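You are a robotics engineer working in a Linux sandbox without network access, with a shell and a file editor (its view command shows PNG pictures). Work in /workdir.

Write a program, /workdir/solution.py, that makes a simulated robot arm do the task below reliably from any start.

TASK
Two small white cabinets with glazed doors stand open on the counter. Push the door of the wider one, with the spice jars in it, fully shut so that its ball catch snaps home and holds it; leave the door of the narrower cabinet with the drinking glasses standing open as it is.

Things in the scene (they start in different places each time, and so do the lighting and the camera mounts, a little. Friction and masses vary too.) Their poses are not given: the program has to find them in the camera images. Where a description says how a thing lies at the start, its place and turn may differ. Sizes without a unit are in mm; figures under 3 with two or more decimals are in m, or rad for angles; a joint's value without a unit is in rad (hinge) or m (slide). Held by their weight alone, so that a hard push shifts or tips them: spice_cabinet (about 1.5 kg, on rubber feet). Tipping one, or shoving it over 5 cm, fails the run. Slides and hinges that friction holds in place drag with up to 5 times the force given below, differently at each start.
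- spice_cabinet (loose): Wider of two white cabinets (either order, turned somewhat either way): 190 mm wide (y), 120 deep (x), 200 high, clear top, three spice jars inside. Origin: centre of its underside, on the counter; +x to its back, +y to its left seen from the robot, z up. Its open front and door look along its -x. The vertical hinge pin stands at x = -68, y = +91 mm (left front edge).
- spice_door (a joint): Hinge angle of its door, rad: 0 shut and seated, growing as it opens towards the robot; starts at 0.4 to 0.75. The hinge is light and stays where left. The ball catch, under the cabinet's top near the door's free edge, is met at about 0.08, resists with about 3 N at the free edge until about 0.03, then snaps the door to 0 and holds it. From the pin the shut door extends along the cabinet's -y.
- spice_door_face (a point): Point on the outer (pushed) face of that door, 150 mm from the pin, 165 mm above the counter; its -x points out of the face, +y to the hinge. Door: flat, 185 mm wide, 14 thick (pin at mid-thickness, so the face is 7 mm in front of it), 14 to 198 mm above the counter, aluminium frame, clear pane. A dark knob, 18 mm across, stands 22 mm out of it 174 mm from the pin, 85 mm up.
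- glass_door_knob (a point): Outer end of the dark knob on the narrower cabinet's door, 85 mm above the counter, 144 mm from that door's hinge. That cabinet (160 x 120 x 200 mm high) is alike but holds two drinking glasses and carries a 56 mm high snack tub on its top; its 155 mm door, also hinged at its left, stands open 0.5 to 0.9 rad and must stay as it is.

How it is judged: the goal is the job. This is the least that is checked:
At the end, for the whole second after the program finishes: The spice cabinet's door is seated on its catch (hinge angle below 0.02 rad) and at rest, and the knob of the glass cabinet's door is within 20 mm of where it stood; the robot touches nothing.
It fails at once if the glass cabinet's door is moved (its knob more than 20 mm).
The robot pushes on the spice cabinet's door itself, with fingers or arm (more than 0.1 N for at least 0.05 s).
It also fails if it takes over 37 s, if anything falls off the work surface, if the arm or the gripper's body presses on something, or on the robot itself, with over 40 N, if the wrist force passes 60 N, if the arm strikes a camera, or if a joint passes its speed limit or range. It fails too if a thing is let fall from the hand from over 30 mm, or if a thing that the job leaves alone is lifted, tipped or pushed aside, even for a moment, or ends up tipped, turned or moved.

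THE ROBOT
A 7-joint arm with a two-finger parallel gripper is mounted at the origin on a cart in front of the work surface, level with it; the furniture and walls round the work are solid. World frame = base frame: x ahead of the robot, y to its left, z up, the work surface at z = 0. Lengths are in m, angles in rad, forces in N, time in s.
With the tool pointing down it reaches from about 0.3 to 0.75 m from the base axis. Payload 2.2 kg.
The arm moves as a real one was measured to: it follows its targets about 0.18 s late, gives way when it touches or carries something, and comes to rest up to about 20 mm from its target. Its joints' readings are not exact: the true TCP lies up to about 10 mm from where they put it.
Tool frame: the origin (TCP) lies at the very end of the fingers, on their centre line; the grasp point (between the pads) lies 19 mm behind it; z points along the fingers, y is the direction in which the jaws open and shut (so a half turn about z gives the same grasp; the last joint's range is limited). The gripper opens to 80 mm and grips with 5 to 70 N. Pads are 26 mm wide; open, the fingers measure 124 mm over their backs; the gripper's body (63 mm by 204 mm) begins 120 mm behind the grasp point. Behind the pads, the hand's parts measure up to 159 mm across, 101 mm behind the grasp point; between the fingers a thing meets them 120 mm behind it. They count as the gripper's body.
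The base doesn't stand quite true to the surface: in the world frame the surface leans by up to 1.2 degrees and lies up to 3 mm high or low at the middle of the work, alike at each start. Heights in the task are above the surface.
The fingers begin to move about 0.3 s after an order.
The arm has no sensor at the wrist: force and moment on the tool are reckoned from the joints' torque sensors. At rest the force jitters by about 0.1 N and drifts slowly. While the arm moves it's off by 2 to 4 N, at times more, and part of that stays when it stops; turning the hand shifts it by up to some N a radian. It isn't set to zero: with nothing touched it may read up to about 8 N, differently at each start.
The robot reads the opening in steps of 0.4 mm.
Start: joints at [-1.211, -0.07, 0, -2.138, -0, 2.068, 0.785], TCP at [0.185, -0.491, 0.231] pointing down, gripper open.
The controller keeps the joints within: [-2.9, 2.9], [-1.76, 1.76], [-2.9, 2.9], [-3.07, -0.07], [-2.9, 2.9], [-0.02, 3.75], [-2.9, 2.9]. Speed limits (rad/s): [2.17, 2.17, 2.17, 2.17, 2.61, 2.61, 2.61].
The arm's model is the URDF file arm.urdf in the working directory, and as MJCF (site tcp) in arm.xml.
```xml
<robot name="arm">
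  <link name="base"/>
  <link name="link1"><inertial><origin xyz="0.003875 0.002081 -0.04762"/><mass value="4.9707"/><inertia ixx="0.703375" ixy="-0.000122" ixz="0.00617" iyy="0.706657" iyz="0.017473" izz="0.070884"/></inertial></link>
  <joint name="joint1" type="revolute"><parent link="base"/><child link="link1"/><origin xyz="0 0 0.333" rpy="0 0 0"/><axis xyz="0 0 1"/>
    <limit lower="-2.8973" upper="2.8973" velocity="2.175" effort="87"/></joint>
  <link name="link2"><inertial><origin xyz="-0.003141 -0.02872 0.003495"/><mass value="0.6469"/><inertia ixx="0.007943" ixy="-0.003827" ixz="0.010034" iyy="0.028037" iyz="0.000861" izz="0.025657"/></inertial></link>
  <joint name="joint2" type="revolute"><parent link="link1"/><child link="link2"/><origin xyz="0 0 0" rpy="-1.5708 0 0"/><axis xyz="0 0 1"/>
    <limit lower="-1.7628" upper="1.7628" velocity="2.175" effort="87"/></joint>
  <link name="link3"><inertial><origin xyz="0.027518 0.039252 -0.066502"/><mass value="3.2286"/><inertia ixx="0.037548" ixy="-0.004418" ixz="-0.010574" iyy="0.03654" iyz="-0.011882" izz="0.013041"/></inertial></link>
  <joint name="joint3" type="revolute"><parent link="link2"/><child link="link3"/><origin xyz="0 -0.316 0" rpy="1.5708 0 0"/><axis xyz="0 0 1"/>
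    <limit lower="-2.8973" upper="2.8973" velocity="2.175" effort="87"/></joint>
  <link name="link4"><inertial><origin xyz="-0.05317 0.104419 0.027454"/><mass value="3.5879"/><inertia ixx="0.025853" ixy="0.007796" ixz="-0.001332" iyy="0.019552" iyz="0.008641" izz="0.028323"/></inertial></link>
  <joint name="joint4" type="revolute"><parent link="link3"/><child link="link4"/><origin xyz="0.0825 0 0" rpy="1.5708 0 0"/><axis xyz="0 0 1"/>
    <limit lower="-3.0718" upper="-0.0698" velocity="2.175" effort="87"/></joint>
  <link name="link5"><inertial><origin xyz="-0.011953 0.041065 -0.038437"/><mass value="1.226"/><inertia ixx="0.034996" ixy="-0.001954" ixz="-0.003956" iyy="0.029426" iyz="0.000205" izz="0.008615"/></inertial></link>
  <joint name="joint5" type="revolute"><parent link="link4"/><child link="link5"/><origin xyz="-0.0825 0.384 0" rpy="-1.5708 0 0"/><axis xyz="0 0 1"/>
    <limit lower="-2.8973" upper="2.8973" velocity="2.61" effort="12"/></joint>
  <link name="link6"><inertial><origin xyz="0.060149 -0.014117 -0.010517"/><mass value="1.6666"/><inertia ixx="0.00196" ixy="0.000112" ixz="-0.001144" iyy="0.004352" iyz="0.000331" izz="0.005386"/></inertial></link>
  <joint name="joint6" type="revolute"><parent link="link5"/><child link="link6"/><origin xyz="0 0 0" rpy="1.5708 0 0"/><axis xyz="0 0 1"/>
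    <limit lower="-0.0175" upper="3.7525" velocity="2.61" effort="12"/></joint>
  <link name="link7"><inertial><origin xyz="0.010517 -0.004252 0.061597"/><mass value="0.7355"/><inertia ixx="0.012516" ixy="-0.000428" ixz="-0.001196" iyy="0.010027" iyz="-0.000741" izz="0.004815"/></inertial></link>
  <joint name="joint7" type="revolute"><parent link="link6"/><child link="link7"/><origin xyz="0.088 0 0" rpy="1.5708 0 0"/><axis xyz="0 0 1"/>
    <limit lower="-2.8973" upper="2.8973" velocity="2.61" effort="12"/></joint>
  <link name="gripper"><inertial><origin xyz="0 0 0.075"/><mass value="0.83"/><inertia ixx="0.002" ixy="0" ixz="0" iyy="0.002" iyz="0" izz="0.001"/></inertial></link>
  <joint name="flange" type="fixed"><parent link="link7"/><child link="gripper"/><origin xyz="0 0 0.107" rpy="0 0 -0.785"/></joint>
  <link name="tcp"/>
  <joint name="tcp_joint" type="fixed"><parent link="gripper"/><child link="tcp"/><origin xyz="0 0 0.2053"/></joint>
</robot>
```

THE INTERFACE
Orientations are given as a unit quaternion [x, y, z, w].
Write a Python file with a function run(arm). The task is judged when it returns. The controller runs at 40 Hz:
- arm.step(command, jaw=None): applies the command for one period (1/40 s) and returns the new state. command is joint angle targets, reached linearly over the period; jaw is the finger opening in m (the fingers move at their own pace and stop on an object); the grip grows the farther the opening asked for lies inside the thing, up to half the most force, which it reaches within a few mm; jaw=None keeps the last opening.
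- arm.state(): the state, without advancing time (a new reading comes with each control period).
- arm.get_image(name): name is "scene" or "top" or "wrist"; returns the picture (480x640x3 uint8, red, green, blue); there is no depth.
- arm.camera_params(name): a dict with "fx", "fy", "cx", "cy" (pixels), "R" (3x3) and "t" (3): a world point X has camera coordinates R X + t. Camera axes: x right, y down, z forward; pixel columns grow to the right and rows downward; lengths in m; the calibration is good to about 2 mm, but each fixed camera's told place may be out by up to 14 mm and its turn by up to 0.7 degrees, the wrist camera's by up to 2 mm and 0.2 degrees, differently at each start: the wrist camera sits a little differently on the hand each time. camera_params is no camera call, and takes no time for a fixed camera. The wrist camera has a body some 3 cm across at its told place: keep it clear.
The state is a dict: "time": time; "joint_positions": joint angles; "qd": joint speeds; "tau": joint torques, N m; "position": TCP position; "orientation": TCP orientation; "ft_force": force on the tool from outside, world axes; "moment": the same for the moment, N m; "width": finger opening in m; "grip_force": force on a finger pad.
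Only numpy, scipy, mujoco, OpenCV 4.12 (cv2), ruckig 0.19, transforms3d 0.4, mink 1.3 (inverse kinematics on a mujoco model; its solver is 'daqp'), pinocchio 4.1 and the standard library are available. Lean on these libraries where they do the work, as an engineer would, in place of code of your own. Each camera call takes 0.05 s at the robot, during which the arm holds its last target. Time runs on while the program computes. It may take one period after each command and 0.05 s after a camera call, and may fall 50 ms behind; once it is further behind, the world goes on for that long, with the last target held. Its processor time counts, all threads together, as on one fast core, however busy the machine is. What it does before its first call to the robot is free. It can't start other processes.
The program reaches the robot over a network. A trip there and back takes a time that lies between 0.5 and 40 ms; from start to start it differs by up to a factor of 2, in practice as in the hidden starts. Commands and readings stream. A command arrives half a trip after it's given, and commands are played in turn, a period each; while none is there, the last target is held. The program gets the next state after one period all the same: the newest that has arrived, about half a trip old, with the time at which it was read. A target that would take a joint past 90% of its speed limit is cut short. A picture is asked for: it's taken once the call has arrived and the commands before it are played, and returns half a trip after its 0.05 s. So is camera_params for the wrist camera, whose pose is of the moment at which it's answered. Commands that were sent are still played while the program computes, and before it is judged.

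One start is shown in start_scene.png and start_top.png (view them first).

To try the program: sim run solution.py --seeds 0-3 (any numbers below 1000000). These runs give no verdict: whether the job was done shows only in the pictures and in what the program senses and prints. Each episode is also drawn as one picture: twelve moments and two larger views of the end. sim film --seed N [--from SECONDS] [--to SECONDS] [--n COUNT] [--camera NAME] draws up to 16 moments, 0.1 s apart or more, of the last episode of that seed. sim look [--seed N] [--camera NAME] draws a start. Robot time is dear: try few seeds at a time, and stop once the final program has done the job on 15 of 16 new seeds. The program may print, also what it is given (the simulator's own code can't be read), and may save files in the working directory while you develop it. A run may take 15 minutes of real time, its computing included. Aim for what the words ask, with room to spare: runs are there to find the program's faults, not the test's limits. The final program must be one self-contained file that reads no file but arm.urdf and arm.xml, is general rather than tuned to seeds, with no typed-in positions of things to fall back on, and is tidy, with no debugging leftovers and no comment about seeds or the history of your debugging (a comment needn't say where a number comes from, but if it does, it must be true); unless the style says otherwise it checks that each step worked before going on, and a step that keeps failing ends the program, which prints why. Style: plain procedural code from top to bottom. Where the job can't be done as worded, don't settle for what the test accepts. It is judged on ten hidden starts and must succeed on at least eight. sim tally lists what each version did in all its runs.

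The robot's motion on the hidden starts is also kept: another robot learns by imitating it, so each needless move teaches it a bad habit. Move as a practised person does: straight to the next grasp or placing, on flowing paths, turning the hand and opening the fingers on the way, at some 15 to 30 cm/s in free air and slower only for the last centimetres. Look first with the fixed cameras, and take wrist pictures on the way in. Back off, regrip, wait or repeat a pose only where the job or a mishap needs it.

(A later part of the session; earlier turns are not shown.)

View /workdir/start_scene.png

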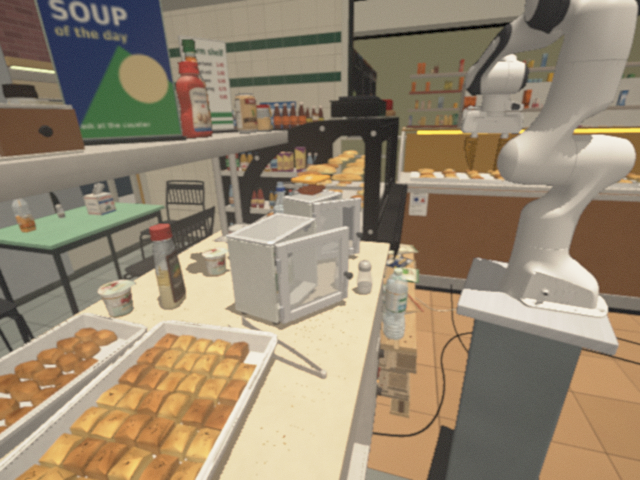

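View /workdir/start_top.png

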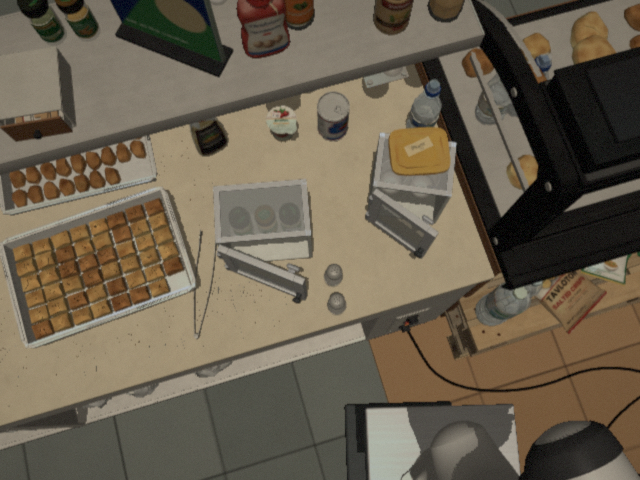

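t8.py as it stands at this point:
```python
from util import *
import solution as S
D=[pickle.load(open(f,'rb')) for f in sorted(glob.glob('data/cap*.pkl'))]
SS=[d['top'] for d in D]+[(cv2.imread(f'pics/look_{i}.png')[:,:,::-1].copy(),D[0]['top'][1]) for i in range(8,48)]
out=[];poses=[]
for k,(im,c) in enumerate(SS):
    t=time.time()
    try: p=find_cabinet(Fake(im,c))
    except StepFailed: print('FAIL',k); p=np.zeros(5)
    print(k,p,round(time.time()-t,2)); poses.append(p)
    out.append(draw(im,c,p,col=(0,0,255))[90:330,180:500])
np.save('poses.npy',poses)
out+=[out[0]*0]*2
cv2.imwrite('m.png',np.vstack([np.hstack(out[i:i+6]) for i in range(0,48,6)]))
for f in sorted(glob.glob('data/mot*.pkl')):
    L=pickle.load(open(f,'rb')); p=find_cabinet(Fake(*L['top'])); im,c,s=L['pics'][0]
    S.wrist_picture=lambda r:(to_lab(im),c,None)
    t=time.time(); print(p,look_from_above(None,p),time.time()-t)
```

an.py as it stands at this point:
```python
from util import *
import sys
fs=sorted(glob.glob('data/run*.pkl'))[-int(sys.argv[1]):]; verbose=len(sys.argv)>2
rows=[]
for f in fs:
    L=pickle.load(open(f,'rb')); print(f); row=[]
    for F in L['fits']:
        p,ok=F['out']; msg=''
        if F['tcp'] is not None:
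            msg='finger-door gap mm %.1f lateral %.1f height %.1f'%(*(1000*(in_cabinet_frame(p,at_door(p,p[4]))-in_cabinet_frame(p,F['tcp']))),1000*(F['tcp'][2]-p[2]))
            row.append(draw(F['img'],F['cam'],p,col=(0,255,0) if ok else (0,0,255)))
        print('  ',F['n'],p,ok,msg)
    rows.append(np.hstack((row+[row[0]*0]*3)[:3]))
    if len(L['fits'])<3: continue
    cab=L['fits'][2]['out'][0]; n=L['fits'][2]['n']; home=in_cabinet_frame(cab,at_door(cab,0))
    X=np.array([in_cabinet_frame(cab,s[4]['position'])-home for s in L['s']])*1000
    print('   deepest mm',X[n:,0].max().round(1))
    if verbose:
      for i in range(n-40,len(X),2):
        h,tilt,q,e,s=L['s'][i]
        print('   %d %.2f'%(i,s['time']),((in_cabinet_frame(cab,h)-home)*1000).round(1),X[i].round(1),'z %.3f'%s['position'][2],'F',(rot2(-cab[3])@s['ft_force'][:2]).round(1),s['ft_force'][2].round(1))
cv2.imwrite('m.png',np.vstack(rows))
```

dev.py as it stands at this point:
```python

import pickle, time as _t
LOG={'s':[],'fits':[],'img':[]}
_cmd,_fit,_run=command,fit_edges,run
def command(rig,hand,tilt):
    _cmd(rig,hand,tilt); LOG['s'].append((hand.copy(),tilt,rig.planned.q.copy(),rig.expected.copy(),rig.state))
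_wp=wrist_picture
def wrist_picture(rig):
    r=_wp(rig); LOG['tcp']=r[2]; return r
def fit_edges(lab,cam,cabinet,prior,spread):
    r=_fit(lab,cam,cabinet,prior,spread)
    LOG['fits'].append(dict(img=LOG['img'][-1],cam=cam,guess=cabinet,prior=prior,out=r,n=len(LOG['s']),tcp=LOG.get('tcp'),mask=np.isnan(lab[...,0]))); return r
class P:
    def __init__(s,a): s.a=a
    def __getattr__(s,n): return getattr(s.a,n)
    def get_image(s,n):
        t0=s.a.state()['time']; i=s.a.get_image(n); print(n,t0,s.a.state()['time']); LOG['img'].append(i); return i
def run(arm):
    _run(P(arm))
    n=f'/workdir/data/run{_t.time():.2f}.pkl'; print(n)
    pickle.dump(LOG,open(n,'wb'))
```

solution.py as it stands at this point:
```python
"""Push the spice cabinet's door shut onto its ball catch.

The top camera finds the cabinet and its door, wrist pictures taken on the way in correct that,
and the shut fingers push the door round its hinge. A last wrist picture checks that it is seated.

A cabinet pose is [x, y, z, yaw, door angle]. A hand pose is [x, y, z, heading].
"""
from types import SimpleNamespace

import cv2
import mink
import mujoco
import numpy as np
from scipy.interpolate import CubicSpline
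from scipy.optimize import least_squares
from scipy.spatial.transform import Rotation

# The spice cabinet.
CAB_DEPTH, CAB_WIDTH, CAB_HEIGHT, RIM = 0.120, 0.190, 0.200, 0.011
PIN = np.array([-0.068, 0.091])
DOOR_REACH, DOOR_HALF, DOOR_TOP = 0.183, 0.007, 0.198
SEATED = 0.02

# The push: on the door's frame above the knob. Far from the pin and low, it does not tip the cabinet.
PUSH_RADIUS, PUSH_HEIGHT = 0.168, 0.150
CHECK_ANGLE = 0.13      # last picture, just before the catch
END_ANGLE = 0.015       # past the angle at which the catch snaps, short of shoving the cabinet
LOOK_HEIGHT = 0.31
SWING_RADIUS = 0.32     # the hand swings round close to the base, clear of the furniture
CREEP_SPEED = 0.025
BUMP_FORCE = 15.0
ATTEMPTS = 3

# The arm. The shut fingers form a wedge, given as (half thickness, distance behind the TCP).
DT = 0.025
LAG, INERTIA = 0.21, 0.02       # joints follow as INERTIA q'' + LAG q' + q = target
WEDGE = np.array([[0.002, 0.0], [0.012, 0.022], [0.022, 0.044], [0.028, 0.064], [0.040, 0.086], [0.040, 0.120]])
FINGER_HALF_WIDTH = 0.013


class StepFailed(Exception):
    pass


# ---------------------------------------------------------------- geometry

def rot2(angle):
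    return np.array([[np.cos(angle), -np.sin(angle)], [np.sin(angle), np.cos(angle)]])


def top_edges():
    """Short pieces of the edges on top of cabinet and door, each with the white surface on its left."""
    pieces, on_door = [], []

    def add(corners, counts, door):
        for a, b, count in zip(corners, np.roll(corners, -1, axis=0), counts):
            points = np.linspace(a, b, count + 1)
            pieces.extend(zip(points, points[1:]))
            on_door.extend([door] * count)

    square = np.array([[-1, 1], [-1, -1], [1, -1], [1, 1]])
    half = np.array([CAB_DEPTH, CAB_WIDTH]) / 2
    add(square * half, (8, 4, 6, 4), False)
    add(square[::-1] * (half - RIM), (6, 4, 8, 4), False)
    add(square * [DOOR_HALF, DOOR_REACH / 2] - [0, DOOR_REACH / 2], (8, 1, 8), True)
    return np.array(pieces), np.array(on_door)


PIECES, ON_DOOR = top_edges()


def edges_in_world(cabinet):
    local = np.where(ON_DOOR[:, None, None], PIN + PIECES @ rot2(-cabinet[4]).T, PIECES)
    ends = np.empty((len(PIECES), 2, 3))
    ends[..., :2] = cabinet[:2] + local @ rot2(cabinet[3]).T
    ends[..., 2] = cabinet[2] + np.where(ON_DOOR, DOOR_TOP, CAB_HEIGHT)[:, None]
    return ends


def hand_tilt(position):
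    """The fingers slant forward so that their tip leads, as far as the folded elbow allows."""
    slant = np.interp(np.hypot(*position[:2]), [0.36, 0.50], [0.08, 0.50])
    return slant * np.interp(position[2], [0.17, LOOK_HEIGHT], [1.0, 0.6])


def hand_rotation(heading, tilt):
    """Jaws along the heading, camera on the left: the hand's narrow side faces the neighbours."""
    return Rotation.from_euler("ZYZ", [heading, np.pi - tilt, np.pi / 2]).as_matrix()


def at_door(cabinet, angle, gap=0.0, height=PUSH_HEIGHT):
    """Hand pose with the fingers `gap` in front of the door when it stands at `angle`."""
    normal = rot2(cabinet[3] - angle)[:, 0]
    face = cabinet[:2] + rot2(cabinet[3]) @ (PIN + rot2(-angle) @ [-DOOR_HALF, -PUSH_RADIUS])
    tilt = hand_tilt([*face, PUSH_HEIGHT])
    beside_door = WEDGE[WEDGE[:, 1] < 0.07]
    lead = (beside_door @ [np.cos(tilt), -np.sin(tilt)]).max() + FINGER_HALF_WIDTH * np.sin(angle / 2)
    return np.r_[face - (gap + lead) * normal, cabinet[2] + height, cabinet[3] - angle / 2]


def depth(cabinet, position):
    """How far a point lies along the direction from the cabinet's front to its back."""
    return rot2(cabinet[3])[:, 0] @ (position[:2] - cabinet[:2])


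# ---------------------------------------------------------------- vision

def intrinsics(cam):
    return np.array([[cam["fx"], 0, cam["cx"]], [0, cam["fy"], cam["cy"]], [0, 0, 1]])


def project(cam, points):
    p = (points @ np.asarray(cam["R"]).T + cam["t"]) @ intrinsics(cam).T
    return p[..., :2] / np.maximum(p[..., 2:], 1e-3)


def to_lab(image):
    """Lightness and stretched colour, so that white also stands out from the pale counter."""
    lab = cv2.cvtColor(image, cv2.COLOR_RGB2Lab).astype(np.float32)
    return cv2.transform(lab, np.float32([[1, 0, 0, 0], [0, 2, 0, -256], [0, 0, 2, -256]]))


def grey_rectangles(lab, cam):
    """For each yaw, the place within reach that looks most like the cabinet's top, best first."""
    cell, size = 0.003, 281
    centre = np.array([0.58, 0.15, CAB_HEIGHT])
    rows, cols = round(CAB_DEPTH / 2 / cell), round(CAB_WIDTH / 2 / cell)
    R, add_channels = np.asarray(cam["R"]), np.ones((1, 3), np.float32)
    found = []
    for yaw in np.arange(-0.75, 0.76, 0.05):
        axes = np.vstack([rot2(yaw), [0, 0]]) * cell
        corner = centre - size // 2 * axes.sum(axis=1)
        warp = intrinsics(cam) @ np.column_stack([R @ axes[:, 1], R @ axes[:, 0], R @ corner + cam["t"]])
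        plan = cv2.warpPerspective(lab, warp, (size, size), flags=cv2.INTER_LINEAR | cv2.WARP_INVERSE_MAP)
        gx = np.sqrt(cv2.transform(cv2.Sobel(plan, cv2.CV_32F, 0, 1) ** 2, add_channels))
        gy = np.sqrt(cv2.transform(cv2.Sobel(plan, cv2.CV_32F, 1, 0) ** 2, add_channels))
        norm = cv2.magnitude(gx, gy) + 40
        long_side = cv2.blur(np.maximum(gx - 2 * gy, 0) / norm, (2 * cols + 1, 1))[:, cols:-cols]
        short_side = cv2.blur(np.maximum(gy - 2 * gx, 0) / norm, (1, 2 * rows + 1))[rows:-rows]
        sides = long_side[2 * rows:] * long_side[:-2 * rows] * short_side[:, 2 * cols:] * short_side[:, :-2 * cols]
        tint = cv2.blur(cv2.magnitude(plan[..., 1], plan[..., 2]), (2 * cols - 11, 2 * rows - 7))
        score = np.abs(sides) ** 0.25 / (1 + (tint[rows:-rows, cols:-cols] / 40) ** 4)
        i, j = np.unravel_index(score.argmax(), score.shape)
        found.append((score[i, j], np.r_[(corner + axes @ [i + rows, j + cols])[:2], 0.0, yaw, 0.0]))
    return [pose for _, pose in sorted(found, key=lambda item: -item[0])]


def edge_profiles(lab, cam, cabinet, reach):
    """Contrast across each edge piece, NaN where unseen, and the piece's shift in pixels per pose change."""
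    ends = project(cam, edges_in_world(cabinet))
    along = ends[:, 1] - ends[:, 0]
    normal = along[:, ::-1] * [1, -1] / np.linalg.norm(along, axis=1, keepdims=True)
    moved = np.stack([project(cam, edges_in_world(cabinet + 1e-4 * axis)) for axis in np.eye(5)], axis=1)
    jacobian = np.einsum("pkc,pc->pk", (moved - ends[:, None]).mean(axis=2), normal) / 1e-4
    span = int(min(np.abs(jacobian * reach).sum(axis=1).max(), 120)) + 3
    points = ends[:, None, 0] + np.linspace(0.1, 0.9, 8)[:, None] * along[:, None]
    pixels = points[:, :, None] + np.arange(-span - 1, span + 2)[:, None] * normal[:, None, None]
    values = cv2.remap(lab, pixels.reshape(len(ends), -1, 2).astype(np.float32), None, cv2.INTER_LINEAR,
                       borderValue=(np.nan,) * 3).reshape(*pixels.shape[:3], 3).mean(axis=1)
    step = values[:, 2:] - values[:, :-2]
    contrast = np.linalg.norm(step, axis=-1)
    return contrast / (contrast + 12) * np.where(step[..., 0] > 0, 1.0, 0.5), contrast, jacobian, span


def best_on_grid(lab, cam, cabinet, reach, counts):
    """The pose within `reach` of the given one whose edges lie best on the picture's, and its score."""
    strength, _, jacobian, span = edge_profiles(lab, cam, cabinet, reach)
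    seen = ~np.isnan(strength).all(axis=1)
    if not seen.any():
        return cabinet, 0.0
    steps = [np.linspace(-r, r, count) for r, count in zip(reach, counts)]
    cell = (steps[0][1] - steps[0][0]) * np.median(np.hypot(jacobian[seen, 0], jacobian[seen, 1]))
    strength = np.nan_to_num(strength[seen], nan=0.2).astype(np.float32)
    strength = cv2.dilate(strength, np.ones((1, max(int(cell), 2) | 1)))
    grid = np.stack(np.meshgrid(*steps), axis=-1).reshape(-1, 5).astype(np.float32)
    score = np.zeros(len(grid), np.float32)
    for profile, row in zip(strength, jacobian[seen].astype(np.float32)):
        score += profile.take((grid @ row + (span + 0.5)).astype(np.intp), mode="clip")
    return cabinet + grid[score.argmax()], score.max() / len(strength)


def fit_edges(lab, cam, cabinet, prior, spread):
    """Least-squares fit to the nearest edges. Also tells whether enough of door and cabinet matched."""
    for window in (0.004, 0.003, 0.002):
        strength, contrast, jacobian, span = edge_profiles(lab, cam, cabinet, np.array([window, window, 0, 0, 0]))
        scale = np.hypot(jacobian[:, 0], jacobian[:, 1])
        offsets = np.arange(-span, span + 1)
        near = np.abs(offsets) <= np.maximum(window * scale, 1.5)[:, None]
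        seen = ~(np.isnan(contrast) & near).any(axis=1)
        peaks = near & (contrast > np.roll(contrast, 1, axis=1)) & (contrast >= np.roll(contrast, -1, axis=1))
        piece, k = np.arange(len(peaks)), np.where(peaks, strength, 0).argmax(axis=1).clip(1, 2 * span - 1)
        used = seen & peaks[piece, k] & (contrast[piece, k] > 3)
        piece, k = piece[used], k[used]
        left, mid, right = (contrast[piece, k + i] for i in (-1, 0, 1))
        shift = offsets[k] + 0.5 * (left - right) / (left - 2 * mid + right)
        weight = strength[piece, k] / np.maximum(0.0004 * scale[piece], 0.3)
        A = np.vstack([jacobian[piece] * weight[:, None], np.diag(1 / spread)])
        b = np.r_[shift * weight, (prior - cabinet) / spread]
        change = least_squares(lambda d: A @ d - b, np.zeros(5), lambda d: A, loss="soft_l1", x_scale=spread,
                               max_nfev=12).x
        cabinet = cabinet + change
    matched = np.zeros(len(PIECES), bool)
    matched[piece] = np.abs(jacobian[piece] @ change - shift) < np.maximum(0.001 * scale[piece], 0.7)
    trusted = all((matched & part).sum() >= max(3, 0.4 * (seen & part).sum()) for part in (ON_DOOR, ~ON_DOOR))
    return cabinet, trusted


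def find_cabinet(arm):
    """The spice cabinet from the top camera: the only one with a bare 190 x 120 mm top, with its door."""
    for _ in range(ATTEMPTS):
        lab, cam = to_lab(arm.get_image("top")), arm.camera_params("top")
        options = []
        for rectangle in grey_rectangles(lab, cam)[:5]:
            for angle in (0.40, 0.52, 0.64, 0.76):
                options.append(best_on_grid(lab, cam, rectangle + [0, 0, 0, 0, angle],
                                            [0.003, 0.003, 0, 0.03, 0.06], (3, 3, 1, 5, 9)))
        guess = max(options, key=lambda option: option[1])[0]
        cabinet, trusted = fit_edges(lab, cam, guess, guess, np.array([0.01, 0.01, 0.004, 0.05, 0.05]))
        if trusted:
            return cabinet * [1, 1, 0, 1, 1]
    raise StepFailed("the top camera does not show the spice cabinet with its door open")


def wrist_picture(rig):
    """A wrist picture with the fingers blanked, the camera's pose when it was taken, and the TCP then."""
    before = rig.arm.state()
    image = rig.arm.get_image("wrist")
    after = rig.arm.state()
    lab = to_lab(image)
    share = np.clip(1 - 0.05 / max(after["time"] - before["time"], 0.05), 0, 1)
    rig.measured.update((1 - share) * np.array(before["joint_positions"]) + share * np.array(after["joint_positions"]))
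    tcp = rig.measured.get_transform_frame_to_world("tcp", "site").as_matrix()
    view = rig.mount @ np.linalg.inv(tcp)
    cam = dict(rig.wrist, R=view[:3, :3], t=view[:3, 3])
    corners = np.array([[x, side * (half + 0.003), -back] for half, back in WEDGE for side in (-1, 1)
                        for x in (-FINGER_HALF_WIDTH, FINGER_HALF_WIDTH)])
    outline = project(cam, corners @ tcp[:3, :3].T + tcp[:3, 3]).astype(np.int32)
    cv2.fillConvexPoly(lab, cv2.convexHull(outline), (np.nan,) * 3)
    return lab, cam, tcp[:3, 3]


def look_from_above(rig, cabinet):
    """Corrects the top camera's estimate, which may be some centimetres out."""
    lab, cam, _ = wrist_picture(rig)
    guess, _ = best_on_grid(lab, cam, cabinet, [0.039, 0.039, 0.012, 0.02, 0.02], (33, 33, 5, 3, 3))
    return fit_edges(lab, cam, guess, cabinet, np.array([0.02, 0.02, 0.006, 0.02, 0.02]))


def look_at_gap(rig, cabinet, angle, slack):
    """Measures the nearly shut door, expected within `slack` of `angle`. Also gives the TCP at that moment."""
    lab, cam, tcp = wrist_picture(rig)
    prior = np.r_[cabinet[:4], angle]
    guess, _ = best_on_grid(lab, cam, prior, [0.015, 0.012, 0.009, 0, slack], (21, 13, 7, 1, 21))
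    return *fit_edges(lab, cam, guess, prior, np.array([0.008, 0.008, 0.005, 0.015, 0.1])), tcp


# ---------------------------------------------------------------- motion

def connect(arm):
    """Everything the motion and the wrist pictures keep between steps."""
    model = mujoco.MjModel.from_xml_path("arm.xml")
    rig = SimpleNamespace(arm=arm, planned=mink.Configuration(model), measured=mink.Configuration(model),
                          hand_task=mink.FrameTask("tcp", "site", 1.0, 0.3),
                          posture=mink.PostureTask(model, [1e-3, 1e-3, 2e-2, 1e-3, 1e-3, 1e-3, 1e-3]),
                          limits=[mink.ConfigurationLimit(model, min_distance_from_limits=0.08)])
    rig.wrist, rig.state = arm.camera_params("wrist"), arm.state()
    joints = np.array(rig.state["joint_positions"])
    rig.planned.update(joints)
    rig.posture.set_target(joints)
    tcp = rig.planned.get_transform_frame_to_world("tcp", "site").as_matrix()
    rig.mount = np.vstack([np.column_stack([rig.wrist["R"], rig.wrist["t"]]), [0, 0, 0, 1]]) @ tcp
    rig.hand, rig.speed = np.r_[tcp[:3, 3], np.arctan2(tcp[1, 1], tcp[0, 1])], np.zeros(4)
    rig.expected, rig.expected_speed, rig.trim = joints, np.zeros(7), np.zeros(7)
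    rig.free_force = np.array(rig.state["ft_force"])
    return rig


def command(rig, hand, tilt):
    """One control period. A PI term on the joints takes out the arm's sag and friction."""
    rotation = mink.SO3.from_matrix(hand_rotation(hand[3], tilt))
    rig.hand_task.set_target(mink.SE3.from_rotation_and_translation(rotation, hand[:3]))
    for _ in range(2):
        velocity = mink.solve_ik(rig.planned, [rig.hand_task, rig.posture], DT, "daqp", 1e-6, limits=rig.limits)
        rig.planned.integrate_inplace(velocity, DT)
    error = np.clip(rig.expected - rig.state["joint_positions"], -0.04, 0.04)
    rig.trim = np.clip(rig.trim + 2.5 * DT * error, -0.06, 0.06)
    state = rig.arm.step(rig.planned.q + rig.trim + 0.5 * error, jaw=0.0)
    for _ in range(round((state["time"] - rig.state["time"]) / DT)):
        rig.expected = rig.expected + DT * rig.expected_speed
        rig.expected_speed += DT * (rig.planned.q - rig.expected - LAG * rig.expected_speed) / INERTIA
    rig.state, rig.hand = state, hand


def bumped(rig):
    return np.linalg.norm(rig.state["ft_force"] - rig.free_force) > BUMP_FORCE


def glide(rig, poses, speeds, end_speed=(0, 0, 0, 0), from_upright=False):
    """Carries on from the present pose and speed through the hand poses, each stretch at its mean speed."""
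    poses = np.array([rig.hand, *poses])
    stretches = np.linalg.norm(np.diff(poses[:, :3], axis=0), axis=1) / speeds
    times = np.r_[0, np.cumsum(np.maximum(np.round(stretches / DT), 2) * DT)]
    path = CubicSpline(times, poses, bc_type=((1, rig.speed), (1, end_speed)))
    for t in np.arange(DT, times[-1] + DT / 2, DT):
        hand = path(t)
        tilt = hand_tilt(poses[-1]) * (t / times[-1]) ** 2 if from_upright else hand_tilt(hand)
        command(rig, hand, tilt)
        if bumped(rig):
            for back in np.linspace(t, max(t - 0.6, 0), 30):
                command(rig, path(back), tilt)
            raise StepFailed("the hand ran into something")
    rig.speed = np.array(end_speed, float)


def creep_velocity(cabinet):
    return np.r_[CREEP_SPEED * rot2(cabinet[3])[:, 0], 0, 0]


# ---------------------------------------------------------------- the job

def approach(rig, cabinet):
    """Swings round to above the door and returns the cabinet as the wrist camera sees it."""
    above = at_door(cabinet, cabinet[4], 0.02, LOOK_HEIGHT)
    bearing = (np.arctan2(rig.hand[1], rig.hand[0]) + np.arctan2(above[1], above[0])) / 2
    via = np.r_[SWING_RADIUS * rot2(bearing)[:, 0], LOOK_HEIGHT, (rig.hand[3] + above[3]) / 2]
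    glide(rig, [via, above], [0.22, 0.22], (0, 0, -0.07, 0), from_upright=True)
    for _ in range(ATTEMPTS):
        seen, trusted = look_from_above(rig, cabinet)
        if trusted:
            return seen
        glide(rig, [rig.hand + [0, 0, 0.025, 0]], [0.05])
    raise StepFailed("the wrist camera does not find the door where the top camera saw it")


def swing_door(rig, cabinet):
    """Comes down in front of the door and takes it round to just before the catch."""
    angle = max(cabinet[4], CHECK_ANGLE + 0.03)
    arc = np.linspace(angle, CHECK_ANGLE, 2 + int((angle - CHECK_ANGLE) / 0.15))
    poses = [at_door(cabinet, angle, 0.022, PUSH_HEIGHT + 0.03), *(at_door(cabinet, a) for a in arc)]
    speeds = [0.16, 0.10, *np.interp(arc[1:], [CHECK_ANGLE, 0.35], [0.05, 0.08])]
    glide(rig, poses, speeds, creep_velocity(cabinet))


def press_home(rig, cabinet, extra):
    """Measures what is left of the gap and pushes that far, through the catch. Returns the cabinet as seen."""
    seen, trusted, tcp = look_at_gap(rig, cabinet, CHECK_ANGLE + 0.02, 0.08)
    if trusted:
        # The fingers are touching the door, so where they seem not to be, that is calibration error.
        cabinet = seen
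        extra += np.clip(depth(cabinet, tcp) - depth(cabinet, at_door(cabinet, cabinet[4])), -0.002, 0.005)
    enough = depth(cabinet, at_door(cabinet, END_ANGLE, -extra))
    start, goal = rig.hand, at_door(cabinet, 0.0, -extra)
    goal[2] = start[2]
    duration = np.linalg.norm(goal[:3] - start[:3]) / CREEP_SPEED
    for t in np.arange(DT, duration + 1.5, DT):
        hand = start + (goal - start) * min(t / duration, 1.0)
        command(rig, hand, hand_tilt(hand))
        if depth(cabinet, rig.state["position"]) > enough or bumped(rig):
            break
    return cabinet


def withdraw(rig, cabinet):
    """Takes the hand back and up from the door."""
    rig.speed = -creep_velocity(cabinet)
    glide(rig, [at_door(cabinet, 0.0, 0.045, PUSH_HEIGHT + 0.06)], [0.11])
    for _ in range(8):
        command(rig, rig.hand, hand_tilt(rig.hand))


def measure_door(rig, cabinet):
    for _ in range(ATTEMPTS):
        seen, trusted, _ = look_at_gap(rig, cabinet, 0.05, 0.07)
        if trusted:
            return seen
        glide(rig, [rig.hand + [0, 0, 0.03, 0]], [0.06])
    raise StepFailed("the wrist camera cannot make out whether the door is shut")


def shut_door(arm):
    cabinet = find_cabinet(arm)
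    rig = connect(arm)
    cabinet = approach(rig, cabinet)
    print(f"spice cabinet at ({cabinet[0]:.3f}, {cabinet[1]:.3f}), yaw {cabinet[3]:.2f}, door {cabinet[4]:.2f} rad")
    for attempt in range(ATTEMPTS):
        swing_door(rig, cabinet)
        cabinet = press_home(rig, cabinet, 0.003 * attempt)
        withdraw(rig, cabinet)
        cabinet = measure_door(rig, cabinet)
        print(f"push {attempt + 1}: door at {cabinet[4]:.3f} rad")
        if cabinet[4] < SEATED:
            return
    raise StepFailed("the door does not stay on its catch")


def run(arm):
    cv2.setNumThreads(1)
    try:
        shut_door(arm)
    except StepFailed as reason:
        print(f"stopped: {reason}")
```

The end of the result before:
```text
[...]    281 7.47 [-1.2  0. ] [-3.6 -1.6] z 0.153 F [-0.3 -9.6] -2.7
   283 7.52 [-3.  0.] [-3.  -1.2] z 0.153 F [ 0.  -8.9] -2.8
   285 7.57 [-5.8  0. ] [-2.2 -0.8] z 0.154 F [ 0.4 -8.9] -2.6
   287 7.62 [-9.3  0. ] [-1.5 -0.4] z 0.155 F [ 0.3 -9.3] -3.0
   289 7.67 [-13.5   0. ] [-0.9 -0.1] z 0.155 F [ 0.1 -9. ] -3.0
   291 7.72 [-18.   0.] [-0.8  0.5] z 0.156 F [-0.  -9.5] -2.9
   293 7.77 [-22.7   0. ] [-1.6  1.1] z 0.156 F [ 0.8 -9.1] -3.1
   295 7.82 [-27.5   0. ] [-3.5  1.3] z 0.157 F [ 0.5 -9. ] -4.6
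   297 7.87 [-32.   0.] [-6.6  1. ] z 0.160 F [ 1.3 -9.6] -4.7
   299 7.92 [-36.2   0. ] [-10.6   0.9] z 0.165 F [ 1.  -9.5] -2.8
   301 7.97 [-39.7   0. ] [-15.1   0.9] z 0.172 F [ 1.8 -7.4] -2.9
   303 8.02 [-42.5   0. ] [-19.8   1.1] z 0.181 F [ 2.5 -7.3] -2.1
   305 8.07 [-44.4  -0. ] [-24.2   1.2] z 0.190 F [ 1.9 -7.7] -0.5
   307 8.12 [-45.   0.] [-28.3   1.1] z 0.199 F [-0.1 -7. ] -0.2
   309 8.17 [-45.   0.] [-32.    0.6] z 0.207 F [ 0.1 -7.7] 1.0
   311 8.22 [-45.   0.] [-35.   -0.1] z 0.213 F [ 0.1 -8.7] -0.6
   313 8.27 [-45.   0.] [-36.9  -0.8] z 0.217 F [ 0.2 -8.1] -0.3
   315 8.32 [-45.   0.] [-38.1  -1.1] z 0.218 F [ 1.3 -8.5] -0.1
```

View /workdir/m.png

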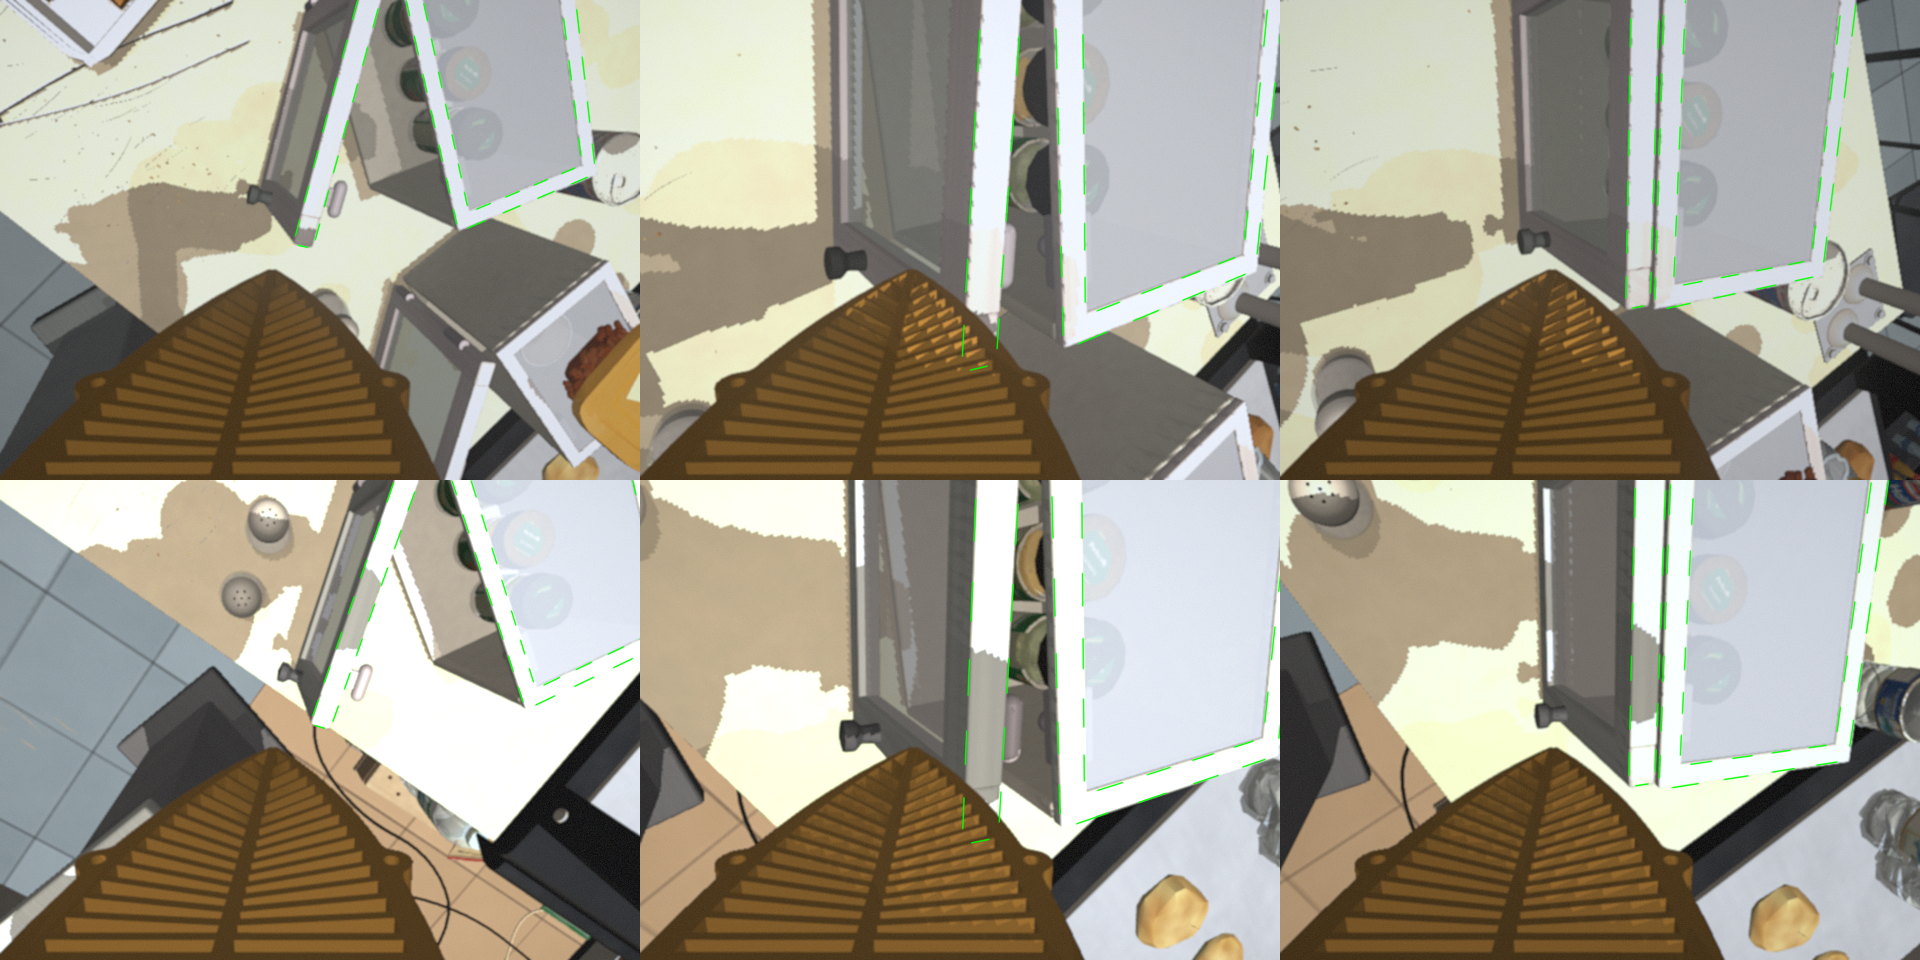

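```bash
cd /workdir; python - <<'E'
s=open('solution.py').read()
def rep(a,b):
    global s
    assert a in s,a
    s=s.replace(a,b)
rep("0.168, 0.150","0.166, 0.150"); rep("CHECK_ANGLE = 0.13 ","CHECK_ANGLE = 0.15 ")
rep("at_door(cabinet, angle, 0.022, PUSH","at_door(cabinet, angle, 0.028, PUSH"); rep("cabinet[4], 0.02, LOOK","cabinet[4], 0.025, LOOK")
rep("PIECES, ON_DOOR = top_edges()\n","PIECES, ON_DOOR = top_edges()\nDOOR_FRONT = ON_DOOR & (PIECES[:, :, 0] < 0).all(axis=1)\n")
rep("for part in (ON_DOOR, ~ON_DOOR))","for part in (DOOR_FRONT, ~ON_DOOR))")
rep('''def look_at_gap(rig, cabinet, angle, slack):
    """Measures the nearly shut door, expected within `slack` of `angle`. Also gives the TCP at that moment."""''','''def look_at_gap(rig, cabinet, angle):
    """Measures the nearly shut door, expected at about `angle`. Also gives the TCP at that moment."""''')
rep("[0.015, 0.012, 0.009, 0, slack], (21, 13, 7, 1, 21)","[0.018, 0.014, 0.009, 0, 0.12], (25, 15, 7, 1, 31)")
rep("look_at_gap(rig, cabinet, CHECK_ANGLE + 0.02, 0.08)","look_at_gap(rig, cabinet, CHECK_ANGLE)")
rep("look_at_gap(rig, cabinet, 0.05, 0.07)","look_at_gap(rig, cabinet, 0.1)")
rep('''        # The fingers are touching the door, so where they seem not to be, that is calibration error.
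        cabinet = seen
        extra += np.clip(depth(cabinet, tcp) - depth(cabinet, at_door(cabinet, cabinet[4])), -0.002, 0.005)
''','''        cabinet = seen
        overlap = depth(cabinet, tcp) - depth(cabinet, at_door(cabinet, cabinet[4]))
        if overlap > -0.004:    # the fingers are on the door, so any gap or overlap is calibration error
            extra += np.clip(overlap, -0.002, 0.005)
''')
rep('''    rig.state, rig.hand = state, hand
''','''    rig.free_force += DT / FORCE_DRIFT_TIME * (state["ft_force"] - rig.free_force)
    rig.state, rig.hand = state, hand
''')
rep("BUMP_FORCE = 15.0\n","BUMP_FORCE = 12.0\nFORCE_DRIFT_TIME = 1.5  # slower changes of the force reading count as drift\n")
rep("[0.039, 0.039, 0.012, 0.02, 0.02], (33, 33, 5, 3, 3)","[0.042, 0.042, 0.012, 0.02, 0.02], (35, 35, 5, 3, 3)")
open('solution.py','w').write(s)
d=open('dev.py').read()
d=d.replace("t0=s.a.state()['time']; i=s.a.get_image(n); print(n,t0,s.a.state()['time']); LOG","i=s.a.get_image(n); LOG")
open('dev.py','w').write(d)
E
OMP_NUM_THREADS=1 python t8.py | grep -E "FAIL|True|False"
cat solution.py dev.py > d.py; sed 's/0.003 \* attempt/(-0.011 if attempt == 0 else 0.003 * attempt)/' d.py > d_retry.py; sim run d_retry.py --seeds 0; python an.py 1;  sim run d.py --seeds 120-122; python an.py 4
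```

View /workdir/m.png

```text
[0.5791 0.152  0.     0.3351 0.4418] (array([ 0.5827,  0.1498, -0.0012,  0.3362,  0.4512]), True) 0.08457207679748535
[ 0.6528  0.3175  0.     -0.324   0.6339] (array([ 0.6503,  0.3064,  0.0057, -0.3364,  0.6308]), True) 0.09148502349853516
[ 0.659   0.3809 -0.     -0.1754  0.5941] (array([ 0.6753,  0.3741,  0.0047, -0.1711,  0.5896]), True) 0.09514403343200684
seed 0: ran (12.71 s, 0.27 s of it while the program computed)
  peaks (forces smoothed over 0.04 s; joint_speed as a share of its limit): {'wrist_N': 5.61, 'joint_speed': 0.51}
  printed:
    spice cabinet at (0.621, 0.271), yaw -0.32, door 0.73 rad
    push 1: door at 0.078 rad
    push 2: door at 0.001 rad
    /workdir/data/run1799221792.03.pkl
seed 0 drawn, picture: /workdir/pics/film_14_0.png
1 run
data/run1799221792.03.pkl
   0 [ 0.6212  0.2752  0.0006 -0.3209  0.7297] True 
   157 [ 0.6212  0.2711  0.0085 -0.3214  0.7253] True finger-door gap mm 17.5 lateral -11.8 height 311.9
   261 [ 0.6146  0.2781  0.0037 -0.3057  0.1692] True finger-door gap mm -2.8 lateral 2.3 height 154.3
   314 [ 0.6158  0.276   0.0041 -0.3068  0.0781] True finger-door gap mm 30.6 lateral -0.1 height 215.7
   342 [ 0.6146  0.2779  0.0032 -0.3056  0.0782] True finger-door gap mm 30.3 lateral -0.5 height 148.4
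   431 [ 0.6155  0.2758  0.0036 -0.3049  0.0009] True finger-door gap mm 40.2 lateral -4.1 height 215.3
   deepest mm 4.3
seed 120: ran (10.22 s, 0.6 s of it while the program computed)
  peaks (forces smoothed over 0.04 s; joint_speed as a share of its limit): {'wrist_N': 5.38, 'joint_speed': 0.48}
  printed:
    spice cabinet at (0.684, 0.318), yaw 0.02, door 0.62 rad
    push 1: door at 0.002 rad
    /workdir/data/run1799221881.80.pkl
seed 121: ran (9.22 s, 0.28 s of it while the program computed)
  peaks (forces smoothed over 0.04 s; joint_speed as a share of its limit): {'wrist_N': 6.51, 'joint_speed': 0.48}
  printed:
    spice cabinet at (0.679, 0.280), yaw 0.09, door 0.41 rad
    push 1: door at 0.003 rad
    /workdir/data/run1799221880.46.pkl
seed 122: ran (10.74 s, 0.55 s of it while the program computed)
  peaks (forces smoothed over 0.04 s; joint_speed as a share of its limit): {'wrist_N': 4.77, 'joint_speed': 0.5}
  printed:
    spice cabinet at (0.635, 0.320), yaw -0.23, door 0.71 rad
    push 1: door at 0.001 rad
    /workdir/data/run1799221879.48.pkl
seed 120 drawn, picture: /workdir/pics/film_17_120.png
seed 121 drawn, picture: /workdir/pics/film_17_121.png
seed 122 drawn, picture: /workdir/pics/film_17_122.png
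3 run
data/run1799221792.03.pkl
   0 [ 0.6212  0.2752  0.0006 -0.3209  0.7297] True 
   157 [ 0.6212  0.2711  0.0085 -0.3214  0.7253] True finger-door gap mm 17.5 lateral -11.8 height 311.9
   261 [ 0.6146  0.2781  0.0037 -0.3057  0.1692] True finger-door gap mm -2.8 lateral 2.3 height 154.3
   314 [ 0.6158  0.276   0.0041 -0.3068  0.0781] True finger-door gap mm 30.6 lateral -0.1 height 215.7
   342 [ 0.6146  0.2779  0.0032 -0.3056  0.0782] True finger-door gap mm 30.3 lateral -0.5 height 148.4
   431 [ 0.6155  0.2758  0.0036 -0.3049  0.0009] True finger-door gap mm 40.2 lateral -4.1 height 215.3
   deepest mm 4.3
data/run1799221879.48.pkl
   0 [ 0.614   0.3169 -0.0078 -0.2223  0.7284] True 
   161 [ 0.6349  0.32    0.0088 -0.2335  0.714 ] True finger-door gap mm 37.3 lateral 0.9 height 311.7
   265 [ 0.6286  0.3254  0.0023 -0.2162  0.1762] True finger-door gap mm -2.6 lateral 1.8 height 156.7
   346 [ 0.6297  0.3235  0.0023 -0.2161  0.0006] True finger-door gap mm 40.2 lateral -4.1 height 216.8
   deepest mm 1.9
data/run1799221880.46.pkl
   0 [ 0.6608  0.2742 -0.0038  0.085   0.4135] True 
   143 [0.6789 0.28   0.0044 0.0902 0.4143] True finger-door gap mm 44.6 lateral 2.3 height 315.3
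   222 [0.671  0.2879 0.0013 0.1004 0.1637] True finger-door gap mm -0.4 lateral 7.9 height 153.7
   296 [0.6732 0.2854 0.0011 0.1025 0.0033] True finger-door gap mm 42.4 lateral -4.8 height 216.0
   deepest mm 2.1
data/run1799221881.80.pkl
   0 [ 0.6768  0.3095 -0.0081  0.0312  0.6326] True 
   152 [0.6845 0.318  0.0059 0.0245 0.6241] True finger-door gap mm 30.1 lateral 2.8 height 314.2
   247 [0.6772 0.3237 0.0003 0.0336 0.19  ] True finger-door gap mm -2.1 lateral 6.5 height 156.0
   323 [0.6783 0.3212 0.0001 0.0357 0.0022] True finger-door gap mm 42.6 lateral -4.7 height 215.4
   deepest mm 3.5
```

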